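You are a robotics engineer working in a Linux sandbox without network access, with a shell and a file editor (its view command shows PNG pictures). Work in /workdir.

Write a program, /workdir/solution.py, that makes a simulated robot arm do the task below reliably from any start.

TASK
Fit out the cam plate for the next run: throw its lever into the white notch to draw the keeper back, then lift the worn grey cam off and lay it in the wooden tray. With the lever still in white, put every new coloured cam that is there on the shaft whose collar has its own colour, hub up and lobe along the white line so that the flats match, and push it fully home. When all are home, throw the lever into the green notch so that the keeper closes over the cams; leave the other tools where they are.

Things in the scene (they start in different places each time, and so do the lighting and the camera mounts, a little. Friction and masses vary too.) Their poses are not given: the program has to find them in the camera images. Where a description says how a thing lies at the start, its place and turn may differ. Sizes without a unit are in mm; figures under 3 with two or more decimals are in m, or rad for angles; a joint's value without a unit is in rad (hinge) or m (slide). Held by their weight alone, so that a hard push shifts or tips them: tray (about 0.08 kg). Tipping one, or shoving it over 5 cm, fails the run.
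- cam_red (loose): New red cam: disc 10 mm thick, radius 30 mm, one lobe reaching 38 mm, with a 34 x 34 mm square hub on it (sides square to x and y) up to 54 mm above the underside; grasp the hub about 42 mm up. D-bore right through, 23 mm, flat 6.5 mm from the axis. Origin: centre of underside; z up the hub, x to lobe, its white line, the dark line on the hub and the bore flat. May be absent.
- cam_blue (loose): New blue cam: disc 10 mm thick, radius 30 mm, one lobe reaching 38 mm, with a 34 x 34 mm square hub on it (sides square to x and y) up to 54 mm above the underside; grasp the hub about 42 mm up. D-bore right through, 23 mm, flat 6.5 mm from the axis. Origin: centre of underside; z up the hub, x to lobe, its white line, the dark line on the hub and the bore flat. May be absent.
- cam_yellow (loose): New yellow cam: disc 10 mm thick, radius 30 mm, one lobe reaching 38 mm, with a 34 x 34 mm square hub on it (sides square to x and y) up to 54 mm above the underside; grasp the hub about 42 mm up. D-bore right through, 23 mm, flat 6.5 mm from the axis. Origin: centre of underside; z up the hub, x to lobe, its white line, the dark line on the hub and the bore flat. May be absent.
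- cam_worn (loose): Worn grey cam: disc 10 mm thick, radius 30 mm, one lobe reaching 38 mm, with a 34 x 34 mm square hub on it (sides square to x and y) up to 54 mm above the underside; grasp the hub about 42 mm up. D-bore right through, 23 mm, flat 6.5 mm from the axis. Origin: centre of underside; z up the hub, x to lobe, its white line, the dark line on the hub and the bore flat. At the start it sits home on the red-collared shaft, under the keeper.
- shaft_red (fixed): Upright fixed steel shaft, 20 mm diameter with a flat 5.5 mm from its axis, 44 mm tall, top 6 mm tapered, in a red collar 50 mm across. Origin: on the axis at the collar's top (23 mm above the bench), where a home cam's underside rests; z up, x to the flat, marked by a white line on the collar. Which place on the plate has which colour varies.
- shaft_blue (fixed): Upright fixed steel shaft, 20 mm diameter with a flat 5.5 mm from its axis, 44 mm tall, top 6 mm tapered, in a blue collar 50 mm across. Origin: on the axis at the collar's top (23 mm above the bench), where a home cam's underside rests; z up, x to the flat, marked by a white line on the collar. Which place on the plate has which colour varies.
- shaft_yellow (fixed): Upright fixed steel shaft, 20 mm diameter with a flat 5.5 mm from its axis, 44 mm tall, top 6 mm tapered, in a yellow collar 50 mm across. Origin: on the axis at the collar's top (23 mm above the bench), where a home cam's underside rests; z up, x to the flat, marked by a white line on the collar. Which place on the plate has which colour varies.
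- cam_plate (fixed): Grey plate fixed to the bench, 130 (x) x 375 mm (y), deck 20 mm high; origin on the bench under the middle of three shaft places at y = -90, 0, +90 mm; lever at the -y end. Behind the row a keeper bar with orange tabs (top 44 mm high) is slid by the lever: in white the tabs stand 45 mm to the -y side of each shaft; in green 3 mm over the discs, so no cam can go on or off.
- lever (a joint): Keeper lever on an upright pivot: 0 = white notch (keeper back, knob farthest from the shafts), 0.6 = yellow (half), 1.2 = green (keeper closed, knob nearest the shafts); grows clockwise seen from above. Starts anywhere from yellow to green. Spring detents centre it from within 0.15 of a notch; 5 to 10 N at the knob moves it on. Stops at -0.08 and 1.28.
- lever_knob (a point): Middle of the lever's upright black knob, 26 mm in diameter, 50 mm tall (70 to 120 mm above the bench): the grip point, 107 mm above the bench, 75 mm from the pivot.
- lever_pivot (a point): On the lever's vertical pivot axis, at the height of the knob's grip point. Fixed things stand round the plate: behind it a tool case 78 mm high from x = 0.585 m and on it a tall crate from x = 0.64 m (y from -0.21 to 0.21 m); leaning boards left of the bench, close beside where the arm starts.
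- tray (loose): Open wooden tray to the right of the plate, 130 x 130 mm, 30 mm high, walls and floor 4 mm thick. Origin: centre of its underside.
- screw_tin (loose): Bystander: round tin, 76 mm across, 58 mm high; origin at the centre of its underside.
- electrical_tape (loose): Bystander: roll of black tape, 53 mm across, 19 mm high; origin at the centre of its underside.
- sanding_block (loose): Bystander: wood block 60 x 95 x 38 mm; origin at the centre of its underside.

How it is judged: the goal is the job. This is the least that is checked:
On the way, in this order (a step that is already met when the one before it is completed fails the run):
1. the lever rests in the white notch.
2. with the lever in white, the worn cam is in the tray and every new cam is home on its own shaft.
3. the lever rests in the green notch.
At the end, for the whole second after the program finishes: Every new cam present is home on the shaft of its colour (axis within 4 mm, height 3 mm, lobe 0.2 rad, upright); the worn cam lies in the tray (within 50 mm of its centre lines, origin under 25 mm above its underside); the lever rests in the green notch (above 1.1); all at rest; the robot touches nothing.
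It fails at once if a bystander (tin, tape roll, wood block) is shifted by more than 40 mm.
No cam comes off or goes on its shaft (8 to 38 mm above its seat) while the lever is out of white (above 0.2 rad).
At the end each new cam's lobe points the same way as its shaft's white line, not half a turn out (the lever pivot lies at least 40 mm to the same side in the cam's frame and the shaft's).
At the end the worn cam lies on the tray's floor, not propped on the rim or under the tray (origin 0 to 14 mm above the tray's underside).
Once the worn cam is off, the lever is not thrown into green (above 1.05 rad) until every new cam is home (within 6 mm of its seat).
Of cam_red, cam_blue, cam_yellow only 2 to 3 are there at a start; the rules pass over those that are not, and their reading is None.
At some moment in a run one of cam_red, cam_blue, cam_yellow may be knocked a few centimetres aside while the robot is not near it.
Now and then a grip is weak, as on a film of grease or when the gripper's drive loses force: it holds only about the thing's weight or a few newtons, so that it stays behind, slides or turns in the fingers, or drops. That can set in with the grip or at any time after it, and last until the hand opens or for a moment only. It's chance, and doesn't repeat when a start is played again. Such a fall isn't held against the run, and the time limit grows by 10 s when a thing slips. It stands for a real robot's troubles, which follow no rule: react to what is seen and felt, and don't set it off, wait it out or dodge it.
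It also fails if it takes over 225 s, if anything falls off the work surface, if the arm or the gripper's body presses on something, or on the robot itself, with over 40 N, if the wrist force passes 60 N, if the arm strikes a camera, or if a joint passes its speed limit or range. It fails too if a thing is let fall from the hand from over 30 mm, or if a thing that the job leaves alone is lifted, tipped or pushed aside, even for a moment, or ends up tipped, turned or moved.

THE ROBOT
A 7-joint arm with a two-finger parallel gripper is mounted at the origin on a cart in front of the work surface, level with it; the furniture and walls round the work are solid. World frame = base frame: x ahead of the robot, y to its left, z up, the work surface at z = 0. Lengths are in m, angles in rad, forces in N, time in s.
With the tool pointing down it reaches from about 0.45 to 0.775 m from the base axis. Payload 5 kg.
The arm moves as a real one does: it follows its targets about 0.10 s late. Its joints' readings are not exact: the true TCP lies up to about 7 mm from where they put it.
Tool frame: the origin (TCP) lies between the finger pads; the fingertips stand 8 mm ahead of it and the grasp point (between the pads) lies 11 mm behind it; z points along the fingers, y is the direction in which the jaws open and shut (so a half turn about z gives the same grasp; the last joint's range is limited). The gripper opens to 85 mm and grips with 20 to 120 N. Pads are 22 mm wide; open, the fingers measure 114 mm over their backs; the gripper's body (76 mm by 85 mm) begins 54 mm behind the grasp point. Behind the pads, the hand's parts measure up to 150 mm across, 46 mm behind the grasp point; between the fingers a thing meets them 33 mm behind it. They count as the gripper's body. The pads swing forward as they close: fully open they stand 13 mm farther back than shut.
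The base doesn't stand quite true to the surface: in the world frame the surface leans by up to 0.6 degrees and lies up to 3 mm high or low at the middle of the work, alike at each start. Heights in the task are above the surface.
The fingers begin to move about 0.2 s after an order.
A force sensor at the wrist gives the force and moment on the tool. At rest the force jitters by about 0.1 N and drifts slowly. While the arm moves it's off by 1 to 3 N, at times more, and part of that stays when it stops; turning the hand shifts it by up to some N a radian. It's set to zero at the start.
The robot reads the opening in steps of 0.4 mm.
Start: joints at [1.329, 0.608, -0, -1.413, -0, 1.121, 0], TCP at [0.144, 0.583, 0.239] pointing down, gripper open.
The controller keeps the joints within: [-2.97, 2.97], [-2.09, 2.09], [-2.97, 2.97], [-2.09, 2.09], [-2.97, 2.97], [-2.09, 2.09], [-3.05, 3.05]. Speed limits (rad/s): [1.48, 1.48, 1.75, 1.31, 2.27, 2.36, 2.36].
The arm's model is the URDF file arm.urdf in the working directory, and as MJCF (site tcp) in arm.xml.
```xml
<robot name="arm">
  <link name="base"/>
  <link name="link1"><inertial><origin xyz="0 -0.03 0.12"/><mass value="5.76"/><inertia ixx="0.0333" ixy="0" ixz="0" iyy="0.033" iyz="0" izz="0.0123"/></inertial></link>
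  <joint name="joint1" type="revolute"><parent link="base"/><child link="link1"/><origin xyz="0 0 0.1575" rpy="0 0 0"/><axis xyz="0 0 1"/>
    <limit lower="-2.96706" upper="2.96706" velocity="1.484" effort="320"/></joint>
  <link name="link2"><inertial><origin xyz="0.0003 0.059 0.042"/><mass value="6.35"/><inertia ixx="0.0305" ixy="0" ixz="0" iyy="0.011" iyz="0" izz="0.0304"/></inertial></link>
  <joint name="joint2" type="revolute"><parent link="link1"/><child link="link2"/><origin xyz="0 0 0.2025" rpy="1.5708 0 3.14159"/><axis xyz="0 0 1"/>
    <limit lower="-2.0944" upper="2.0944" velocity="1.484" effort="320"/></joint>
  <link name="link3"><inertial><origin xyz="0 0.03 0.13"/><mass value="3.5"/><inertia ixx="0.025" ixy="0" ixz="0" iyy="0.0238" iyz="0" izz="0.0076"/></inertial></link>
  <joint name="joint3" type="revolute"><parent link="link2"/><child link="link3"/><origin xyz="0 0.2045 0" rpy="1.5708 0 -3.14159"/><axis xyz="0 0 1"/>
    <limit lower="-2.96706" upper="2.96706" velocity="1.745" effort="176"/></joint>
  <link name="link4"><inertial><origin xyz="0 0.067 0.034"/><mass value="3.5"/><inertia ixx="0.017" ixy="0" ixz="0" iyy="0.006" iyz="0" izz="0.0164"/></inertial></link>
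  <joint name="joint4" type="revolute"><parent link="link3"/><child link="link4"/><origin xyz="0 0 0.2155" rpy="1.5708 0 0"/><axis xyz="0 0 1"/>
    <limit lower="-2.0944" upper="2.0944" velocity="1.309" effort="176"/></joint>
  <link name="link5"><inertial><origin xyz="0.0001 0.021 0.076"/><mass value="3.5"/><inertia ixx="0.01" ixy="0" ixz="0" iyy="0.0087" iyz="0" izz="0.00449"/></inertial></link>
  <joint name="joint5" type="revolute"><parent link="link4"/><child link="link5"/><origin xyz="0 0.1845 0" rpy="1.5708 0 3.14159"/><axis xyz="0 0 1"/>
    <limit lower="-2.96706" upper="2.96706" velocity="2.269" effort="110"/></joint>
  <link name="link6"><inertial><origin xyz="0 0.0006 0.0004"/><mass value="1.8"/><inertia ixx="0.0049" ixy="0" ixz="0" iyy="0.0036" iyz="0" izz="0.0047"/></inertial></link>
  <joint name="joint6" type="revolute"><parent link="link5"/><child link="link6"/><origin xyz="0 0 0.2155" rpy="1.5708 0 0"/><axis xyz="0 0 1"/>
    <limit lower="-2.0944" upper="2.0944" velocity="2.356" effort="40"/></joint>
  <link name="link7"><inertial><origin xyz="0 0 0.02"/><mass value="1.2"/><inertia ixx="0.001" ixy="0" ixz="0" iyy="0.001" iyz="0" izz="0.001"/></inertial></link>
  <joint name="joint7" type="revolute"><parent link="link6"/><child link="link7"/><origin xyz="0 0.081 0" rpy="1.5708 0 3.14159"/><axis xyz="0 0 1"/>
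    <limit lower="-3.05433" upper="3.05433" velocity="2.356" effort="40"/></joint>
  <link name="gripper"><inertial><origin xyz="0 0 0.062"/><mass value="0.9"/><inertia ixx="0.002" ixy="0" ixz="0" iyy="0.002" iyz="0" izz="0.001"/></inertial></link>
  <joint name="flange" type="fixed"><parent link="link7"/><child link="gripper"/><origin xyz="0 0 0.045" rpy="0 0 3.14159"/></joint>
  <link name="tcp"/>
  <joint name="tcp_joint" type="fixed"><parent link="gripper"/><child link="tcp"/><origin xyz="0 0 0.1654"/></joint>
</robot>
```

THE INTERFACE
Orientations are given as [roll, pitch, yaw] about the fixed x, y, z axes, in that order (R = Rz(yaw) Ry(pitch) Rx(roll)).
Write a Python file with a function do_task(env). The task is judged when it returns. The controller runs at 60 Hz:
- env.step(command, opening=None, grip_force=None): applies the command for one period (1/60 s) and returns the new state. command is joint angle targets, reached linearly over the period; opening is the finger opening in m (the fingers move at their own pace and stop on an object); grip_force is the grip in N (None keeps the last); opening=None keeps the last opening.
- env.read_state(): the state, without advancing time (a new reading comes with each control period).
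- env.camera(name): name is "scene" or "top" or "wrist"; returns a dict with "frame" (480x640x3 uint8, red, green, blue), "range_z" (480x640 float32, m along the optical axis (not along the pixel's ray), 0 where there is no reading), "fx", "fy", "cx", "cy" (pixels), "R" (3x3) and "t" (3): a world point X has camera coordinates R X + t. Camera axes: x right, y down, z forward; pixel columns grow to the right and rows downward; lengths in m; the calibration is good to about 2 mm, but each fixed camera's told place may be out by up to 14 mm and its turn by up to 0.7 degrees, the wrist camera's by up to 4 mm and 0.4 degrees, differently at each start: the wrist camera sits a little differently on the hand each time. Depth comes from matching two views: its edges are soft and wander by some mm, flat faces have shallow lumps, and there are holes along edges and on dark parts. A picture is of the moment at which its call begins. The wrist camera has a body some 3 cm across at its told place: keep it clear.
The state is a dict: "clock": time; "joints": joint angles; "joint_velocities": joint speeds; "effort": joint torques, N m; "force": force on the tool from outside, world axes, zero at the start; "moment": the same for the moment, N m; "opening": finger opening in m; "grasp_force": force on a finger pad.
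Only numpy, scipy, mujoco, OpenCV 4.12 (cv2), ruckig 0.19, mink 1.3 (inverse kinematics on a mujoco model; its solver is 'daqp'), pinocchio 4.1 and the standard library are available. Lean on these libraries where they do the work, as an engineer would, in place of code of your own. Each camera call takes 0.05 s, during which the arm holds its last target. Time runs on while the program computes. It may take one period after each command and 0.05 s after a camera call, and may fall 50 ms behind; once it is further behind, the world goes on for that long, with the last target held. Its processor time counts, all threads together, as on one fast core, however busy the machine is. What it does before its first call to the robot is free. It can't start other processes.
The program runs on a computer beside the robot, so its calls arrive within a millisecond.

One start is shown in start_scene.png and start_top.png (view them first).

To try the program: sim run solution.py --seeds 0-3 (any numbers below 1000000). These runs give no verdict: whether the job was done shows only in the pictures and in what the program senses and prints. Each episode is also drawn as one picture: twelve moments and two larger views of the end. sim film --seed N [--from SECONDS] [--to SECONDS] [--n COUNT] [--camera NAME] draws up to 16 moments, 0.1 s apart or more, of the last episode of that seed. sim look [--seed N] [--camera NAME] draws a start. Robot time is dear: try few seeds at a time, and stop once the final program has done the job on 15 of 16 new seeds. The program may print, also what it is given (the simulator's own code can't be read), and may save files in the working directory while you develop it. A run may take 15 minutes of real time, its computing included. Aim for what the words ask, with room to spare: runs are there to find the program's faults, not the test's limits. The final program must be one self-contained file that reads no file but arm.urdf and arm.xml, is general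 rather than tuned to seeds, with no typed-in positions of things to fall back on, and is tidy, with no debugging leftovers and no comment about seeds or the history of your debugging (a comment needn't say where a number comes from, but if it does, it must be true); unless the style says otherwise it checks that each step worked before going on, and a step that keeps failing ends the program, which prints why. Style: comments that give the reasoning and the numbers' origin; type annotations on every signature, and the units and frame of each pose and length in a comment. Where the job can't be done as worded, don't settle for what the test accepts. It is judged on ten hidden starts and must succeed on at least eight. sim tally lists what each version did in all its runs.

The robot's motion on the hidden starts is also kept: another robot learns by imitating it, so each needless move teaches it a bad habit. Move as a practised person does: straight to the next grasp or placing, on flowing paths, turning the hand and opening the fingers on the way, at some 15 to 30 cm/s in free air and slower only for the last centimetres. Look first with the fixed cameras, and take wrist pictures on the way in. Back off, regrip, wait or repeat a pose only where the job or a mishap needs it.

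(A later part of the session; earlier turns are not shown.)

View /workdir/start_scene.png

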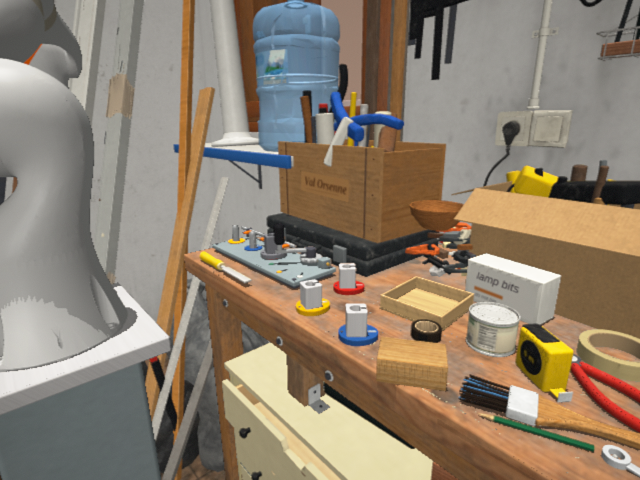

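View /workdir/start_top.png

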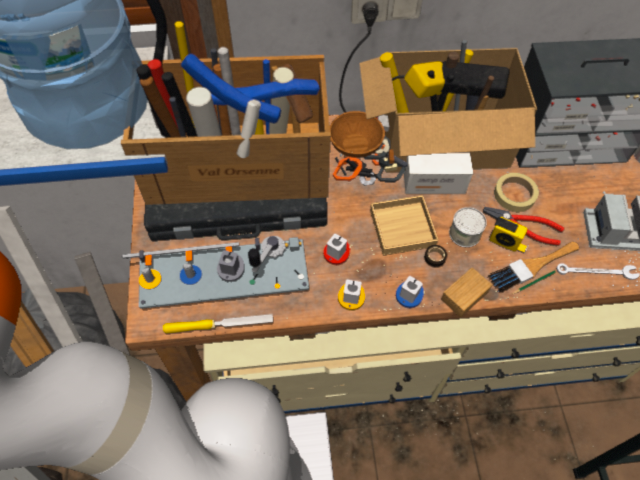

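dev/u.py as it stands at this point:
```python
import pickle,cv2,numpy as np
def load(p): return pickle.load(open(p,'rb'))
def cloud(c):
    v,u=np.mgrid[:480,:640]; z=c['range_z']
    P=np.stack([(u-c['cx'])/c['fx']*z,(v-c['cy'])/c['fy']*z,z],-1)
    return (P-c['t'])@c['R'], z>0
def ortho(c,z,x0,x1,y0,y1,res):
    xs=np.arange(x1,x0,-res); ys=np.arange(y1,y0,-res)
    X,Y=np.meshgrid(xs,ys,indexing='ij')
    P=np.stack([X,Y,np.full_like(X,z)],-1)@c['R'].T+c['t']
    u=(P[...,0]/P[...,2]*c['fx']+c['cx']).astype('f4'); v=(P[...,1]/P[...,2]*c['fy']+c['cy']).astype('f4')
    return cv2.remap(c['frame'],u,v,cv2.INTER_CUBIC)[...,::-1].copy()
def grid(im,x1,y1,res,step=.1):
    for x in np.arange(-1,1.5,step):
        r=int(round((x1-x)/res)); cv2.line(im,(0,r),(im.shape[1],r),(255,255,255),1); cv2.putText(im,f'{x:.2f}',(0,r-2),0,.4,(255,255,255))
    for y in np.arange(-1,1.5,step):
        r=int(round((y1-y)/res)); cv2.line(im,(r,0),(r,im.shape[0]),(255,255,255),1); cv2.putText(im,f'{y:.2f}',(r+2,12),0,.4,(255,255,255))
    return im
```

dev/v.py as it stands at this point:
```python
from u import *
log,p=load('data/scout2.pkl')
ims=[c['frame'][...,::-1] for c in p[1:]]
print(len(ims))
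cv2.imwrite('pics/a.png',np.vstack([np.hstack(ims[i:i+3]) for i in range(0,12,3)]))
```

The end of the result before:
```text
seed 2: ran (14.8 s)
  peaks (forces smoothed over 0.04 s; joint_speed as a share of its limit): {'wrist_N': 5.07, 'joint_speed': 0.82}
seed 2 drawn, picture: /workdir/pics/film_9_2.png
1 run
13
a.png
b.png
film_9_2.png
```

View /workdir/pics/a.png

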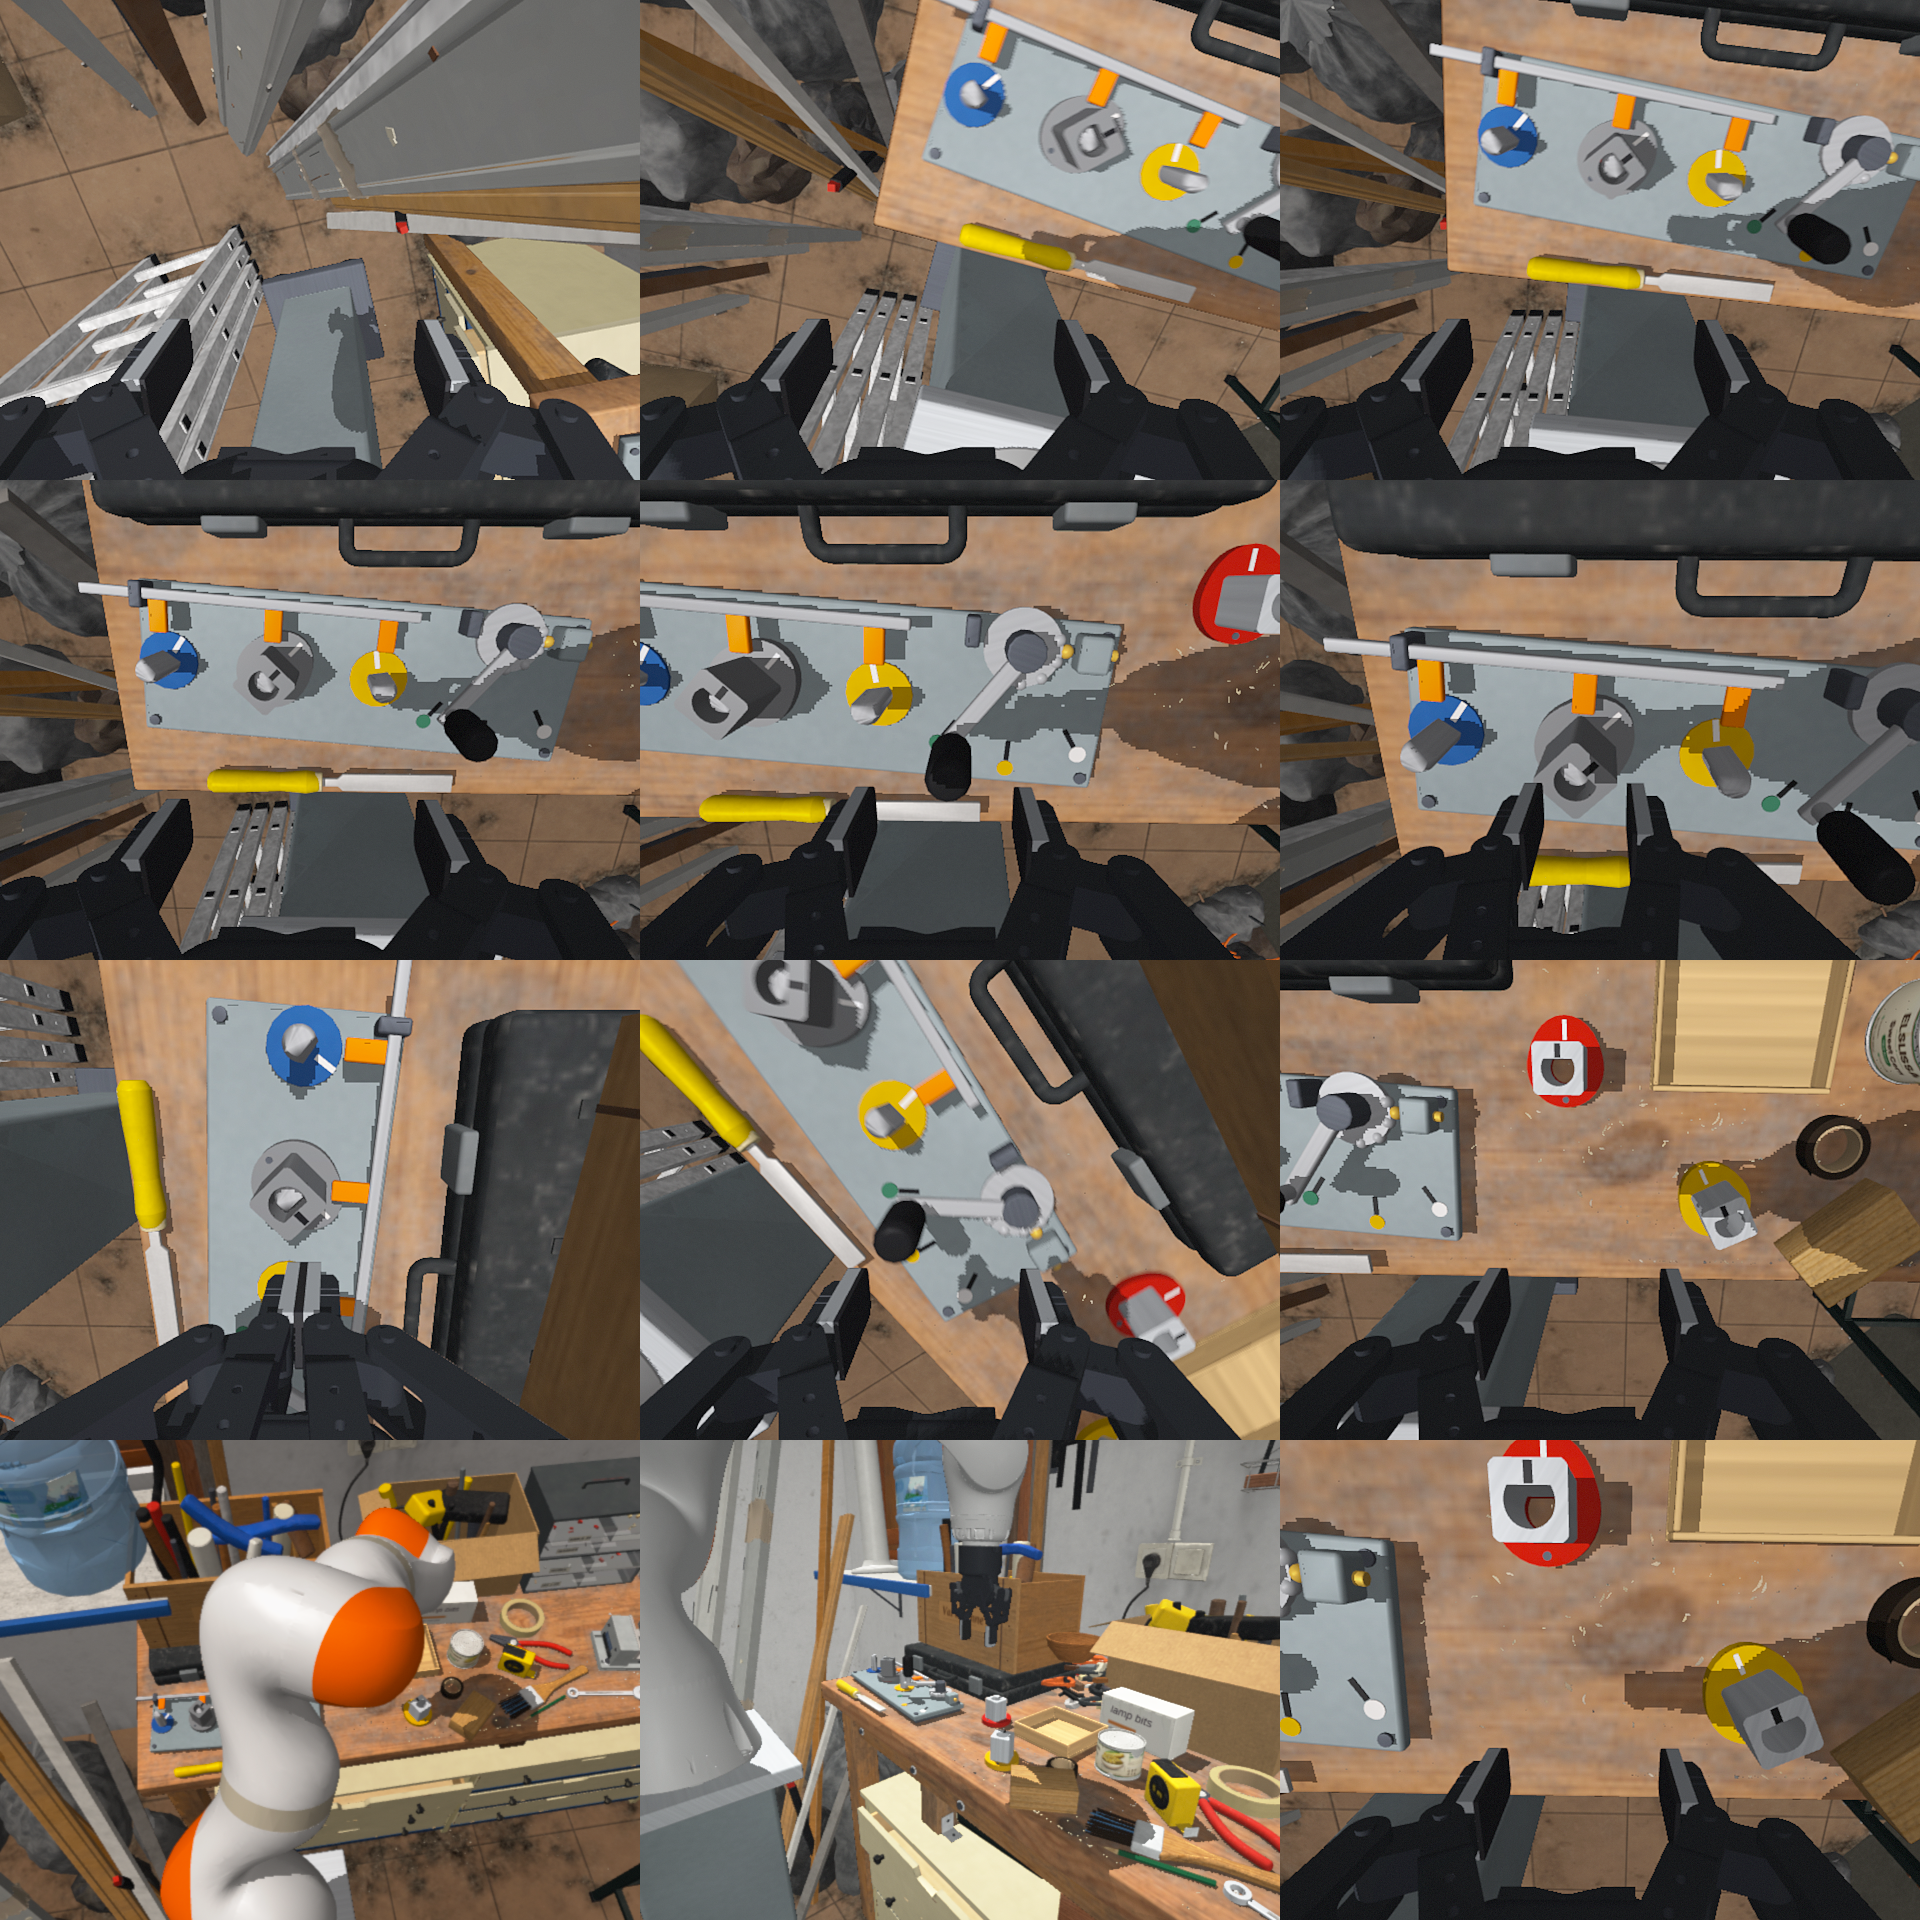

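```bash
cd /workdir; cat > dev/v.py <<'E'
from u import *
log,p=load('data/scout2.pkl')
def hm(c,lo=-.01,hi=.13):
    P,ok=cloud(c); c=dict(c);c['frame']=cv2.applyColorMap(np.uint8(np.clip((P[...,2]-lo)/(hi-lo),0,1)*255),cv2.COLORMAP_TURBO)[...,::-1]*ok[...,None].astype('u1');return c
a=[grid(ortho(c,.022,.39,.6,-.2,.25,.0003),.6,.25,.0003,.05) for c in (p[4],hm(p[4]))]
cv2.imwrite('pics/a.png',np.vstack(a))
ims=[cv2.addWeighted(hm(p[i])['frame'],.8,p[i]['frame'],.2,0)[...,::-1] for i in (5,6,12,13)]
cv2.imwrite('pics/b.png',np.vstack([np.hstack(ims[:2]),np.hstack(ims[2:])]))
ims=[]
for i in range(8):
    d=load(f'data/s{i}.pkl'); ims.append(cv2.resize(d['wrist']['frame'][300:480,80:540,::-1],None,fx=2,fy=2,interpolation=cv2.INTER_CUBIC))
cv2.imwrite('pics/c.png',np.vstack([np.hstack(ims[i:i+2]) for i in range(0,8,2)]))
for i in range(0,len(log),12):
    x,q,s=log[i]; print(round(s['clock'],2),x.round(3),s['force'].round(1),s['moment'].round(2),round(s['opening'],4),np.abs(q-s['joints']).max().round(4),round(s['grasp_force'],1))
E
python dev/v.py
```

View /workdir/pics/a.png

View /workdir/pics/b.png

View /workdir/pics/c.png

View /workdir/pics/film_9_2.png

```text
0.12 [0.144 0.583 0.239 1.329] [-0.1 -0.   0.1] [ 0. -0. -0.] 0.0854 0.0001 0.0
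0.32 [0.145 0.581 0.239 1.324] [-0.2  0.3 -0.3] [0.01 0.01 0.  ] 0.0854 0.0037 0.0
0.52 [0.15  0.572 0.239 1.298] [-0.5 -0.1 -0.5] [ 0.03  0.02 -0.  ] 0.0854 0.0151 0.0
0.72 [0.163 0.551 0.239 1.239] [0.  0.5 0.6] [ 0.05  0.02 -0.  ] 0.0854 0.0296 0.0
0.92 [0.184 0.517 0.239 1.144] [-0.3 -0.3  0.1] [ 0.04  0.02 -0.  ] 0.0854 0.0421 0.0
1.12 [0.212 0.472 0.239 1.017] [0.2 0.4 0.6] [ 0.03  0.02 -0.  ] 0.0854 0.0488 0.0
1.32 [0.246 0.415 0.238 0.866] [-0.8 -1.5 -0.7] [ 0.03  0.01 -0.  ] 0.0854 0.0556 0.0
1.52 [0.284 0.353 0.236 0.702] [ 1.2  0.7 -1.1] [-0.   -0.01 -0.  ] 0.0854 0.0697 0.0
1.72 [0.324 0.288 0.233 0.536] [ 0.3 -1.1 -1.6] [-0.01 -0.    0.  ] 0.0854 0.0789 0.0
1.92 [0.362 0.225 0.23  0.382] [-1.2 -1.   1.4] [-0.03 -0.01 -0.  ] 0.0854 0.079 0.0
2.12 [0.396 0.168 0.227 0.247] [ 0.2  0.  -0.9] [-0.04 -0.02 -0.01] 0.0854 0.0692 0.0
2.37 [0.423 0.122 0.224 0.14 ] [-1.2  1.4  0.3] [0.03 0.01 0.  ] 0.0854 0.0494 0.0
2.62 [0.443 0.089 0.222 0.065] [ 1.9 -3.4 -0.1] [-0.19 -0.12 -0.01] 0.0854 0.0181 0.0
2.82 [0.455 0.069 0.221 0.021] [-0.9 -1.3 -1. ] [-0.04 -0.02 -0.  ] 0.0854 0.0187 0.0
3.02 [0.459 0.061 0.22  0.002] [ 0.2 -1.  -0.1] [-0.04 -0.02 -0.  ] 0.0854 0.0067 0.0
3.22 [0.46 0.06 0.22 0.  ] [-0.  -0.8  0.1] [-0.02 -0.01  0.01] 0.0854 0.0005 0.0
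3.42 [0.46 0.06 0.22 0.  ] [ 0.1 -0.4  0. ] [-0.01 -0.    0.  ] 0.0854 0.0 0.0
3.67 [0.46  0.059 0.219 0.   ] [ 0.1 -0.2  0.5] [ 0. -0.  0.] 0.0854 0.0029 0.0
3.87 [0.46  0.04  0.211 0.   ] [-0.3  0.9  1.1] [ 0.05  0.   -0.  ] 0.0711 0.024 0.0
4.07 [0.46  0.002 0.193 0.   ] [ 1.2 -0.  -0.5] [ 0.01 -0.01  0.  ] 0.0552 0.0405 0.0
4.27 [ 0.46  -0.034  0.177  0.   ] [ 0.8 -0.7 -0.7] [-0.04  0.   -0.  ] 0.0552 0.0335 0.0
4.47 [ 0.46  -0.049  0.17   0.   ] [-0.5 -0.8 -0.5] [-0.08 -0.01 -0.  ] 0.0552 0.0107 0.0
4.67 [ 0.46 -0.05  0.17  0.  ] [ 0.1 -0.3  0.1] [-0.02 -0.   -0.01] 0.0552 0.0003 0.0
4.92 [ 0.46 -0.05  0.17  0.  ] [ 0.2 -0.3  0.1] [-0.01 -0.01  0.  ] 0.0552 0.0 0.0
5.12 [ 0.461 -0.044  0.168  0.   ] [-0.3 -1.5 -0.2] [-0.05  0.   -0.  ] 0.0537 0.0097 0.0
5.32 [ 0.467 -0.018  0.161  0.   ] [-0.1 -1.1 -0.7] [-0.07  0.01 -0.  ] 0.034 0.0307 0.0
5.52 [0.476 0.024 0.149 0.   ] [-1.6 -0.7  0.5] [-0.04 -0.    0.  ] 0.034 0.042 0.0
5.72 [0.484 0.063 0.138 0.   ] [ 0.8 -0.1  0.3] [ 0.02 -0.01 -0.  ] 0.034 0.0353 0.0
5.92 [0.489 0.086 0.131 0.   ] [-0.3  0.  -0.3] [ 0.05 -0.02 -0.01] 0.034 0.0167 0.0
6.12 [0.49 0.09 0.13 0.  ] [-0.1  0.4 -0.3] [ 0.02 -0.01  0.  ] 0.034 0.0017 0.0
6.32 [0.49 0.09 0.13 0.  ] [ 0.1 -0.5 -0.1] [-0.01 -0.01  0.  ] 0.034 0.0001 0.0
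6.57 [0.49  0.09  0.13  0.007] [ 0.1 -0.3 -0.2] [-0.01  0.    0.  ] 0.034 0.0059 0.0
6.77 [0.49  0.09  0.132 0.105] [ 0.9  0.  -0.5] [-0.01 -0.    0.  ] 0.0181 0.0589 0.0
6.97 [0.49  0.09  0.137 0.356] [ 0.2 -0.5 -0.2] [-0.01 -0.   -0.  ] 0.0 0.1298 0.0
7.17 [0.49  0.09  0.144 0.72 ] [ 0.6 -0.2  0.2] [-0.01 -0.01 -0.01] 0.0 0.1757 0.0
7.37 [0.49  0.09  0.151 1.101] [-0.6  0.1  0.2] [-0.01 -0.01 -0.  ] 0.0 0.1747 0.0
7.57 [0.49  0.09  0.157 1.398] [0.3 0.  0.6] [-0.01 -0.    0.01] 0.0 0.1272 0.0
7.77 [0.49  0.09  0.16  1.546] [-0.9  0.2 -0.2] [-0.01 -0.01  0.01] 0.0 0.0558 0.0
7.97 [0.49 0.09 0.16 1.57] [ 0.1 -0.5  0.2] [-0.02 -0.02 -0.01] 0.0 0.0054 0.0
8.17 [0.49 0.09 0.16 1.57] [ 0.2 -0.3  0.1] [-0.01 -0.01 -0.  ] 0.0 0.0002 0.0
8.42 [0.49  0.089 0.16  1.567] [ 0.3 -0.1  0.1] [-0.01 -0.01 -0.01] 0.0 0.0013 0.0
8.62 [0.489 0.079 0.161 1.522] [-0.2  0.3 -0.8] [ 0.04 -0.01 -0.  ] 0.0159 0.0149 0.0
8.82 [0.486 0.048 0.164 1.393] [ 0.2  0.4 -0.1] [ 0.04 -0.01  0.  ] 0.0457 0.0357 0.0
9.02 [ 0.48  -0.002  0.17   1.18 ] [-1.2  0.6 -0. ] [ 0.04 -0.01 -0.01] 0.0601 0.0544 0.0
9.22 [ 0.473 -0.066  0.177  0.907] [ 1.2  0.3 -2.3] [ 0.02 -0.01 -0.  ] 0.0601 0.0661 0.0
9.47 [ 0.466 -0.135  0.184  0.615] [ 1.2  3.  -0.8] [ 0.14 -0.01  0.  ] 0.0601 0.0638 0.0
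9.67 [ 0.459 -0.198  0.191  0.349] [ 0.6 -0.2  0.2] [-0.05 -0.    0.  ] 0.0601 0.0642 0.0
9.87 [ 0.454 -0.245  0.196  0.149] [-0.6 -1.  -0.5] [-0.07  0.01 -0.01] 0.0601 0.0489 0.0
10.07 [ 0.451 -0.272  0.199  0.036] [-0.3 -1.8  1.3] [-0.08  0.01  0.  ] 0.0601 0.0265 0.0
10.27 [ 0.45  -0.28   0.2    0.001] [ 0.  -1.4 -0.1] [-0.06  0.01 -0.  ] 0.0601 0.0065 0.0
10.47 [ 0.45 -0.28  0.2   0.  ] [-0.3 -0.4 -0.1] [-0.01 -0.01 -0.  ] 0.0601 0.0002 0.0
10.82 [ 0.45 -0.28  0.2   0.  ] [-0.1 -0.4 -0.2] [-0.02 -0.   -0.  ] 0.0601 0.0 0.0
11.02 [ 0.449 -0.28   0.194  0.   ] [-0.1 -0.4  1.1] [-0.02 -0.01  0.  ] 0.0601 0.011 0.0
11.22 [ 0.443 -0.28   0.169  0.   ] [0.1 0.1 1.6] [-0.02 -0.01 -0.01] 0.0601 0.0313 0.0
11.42 [ 0.436 -0.28   0.136  0.   ] [ 0.6 -0.   0.5] [-0.02  0.01 -0.  ] 0.0601 0.0359 0.0
11.62 [ 0.431 -0.28   0.114  0.   ] [-0.   0.1 -1.5] [-0.02  0.01  0.  ] 0.0601 0.0202 0.0
11.82 [ 0.43 -0.28  0.11  0.  ] [-0.  -0.4 -0.2] [-0.03  0.   -0.  ] 0.0601 0.0022 0.0
12.02 [ 0.43 -0.28  0.11  0.  ] [ 0.  -0.3  0.1] [-0.02 -0.    0.  ] 0.0601 0.0001 0.0
12.27 [ 0.432 -0.281  0.111  0.   ] [-0.2 -0.3  0.1] [-0.01  0.02 -0.  ] 0.0601 0.0051 0.0
12.47 [ 0.452 -0.291  0.117  0.   ] [-1.7 -0.4 -0.7] [ 0.02  0.07 -0.01] 0.0601 0.0443 0.0
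12.67 [ 0.494 -0.312  0.131  0.   ] [-0.6 -0.2  0.3] [-0.01  0.03 -0.01] 0.0601 0.079 0.0
12.87 [ 0.533 -0.331  0.144  0.   ] [0.5 1.1 0.9] [-0.04 -0.05 -0.01] 0.0601 0.0716 0.0
13.07 [ 0.549 -0.34   0.15   0.   ] [ 1.4 -0.8  0.1] [-0.05 -0.08 -0.  ] 0.0601 0.0239 0.0
13.27 [ 0.55 -0.34  0.15  0.  ] [-0.2 -0.   0. ] [-0.03 -0.01 -0.01] 0.0601 0.0007 0.0
```

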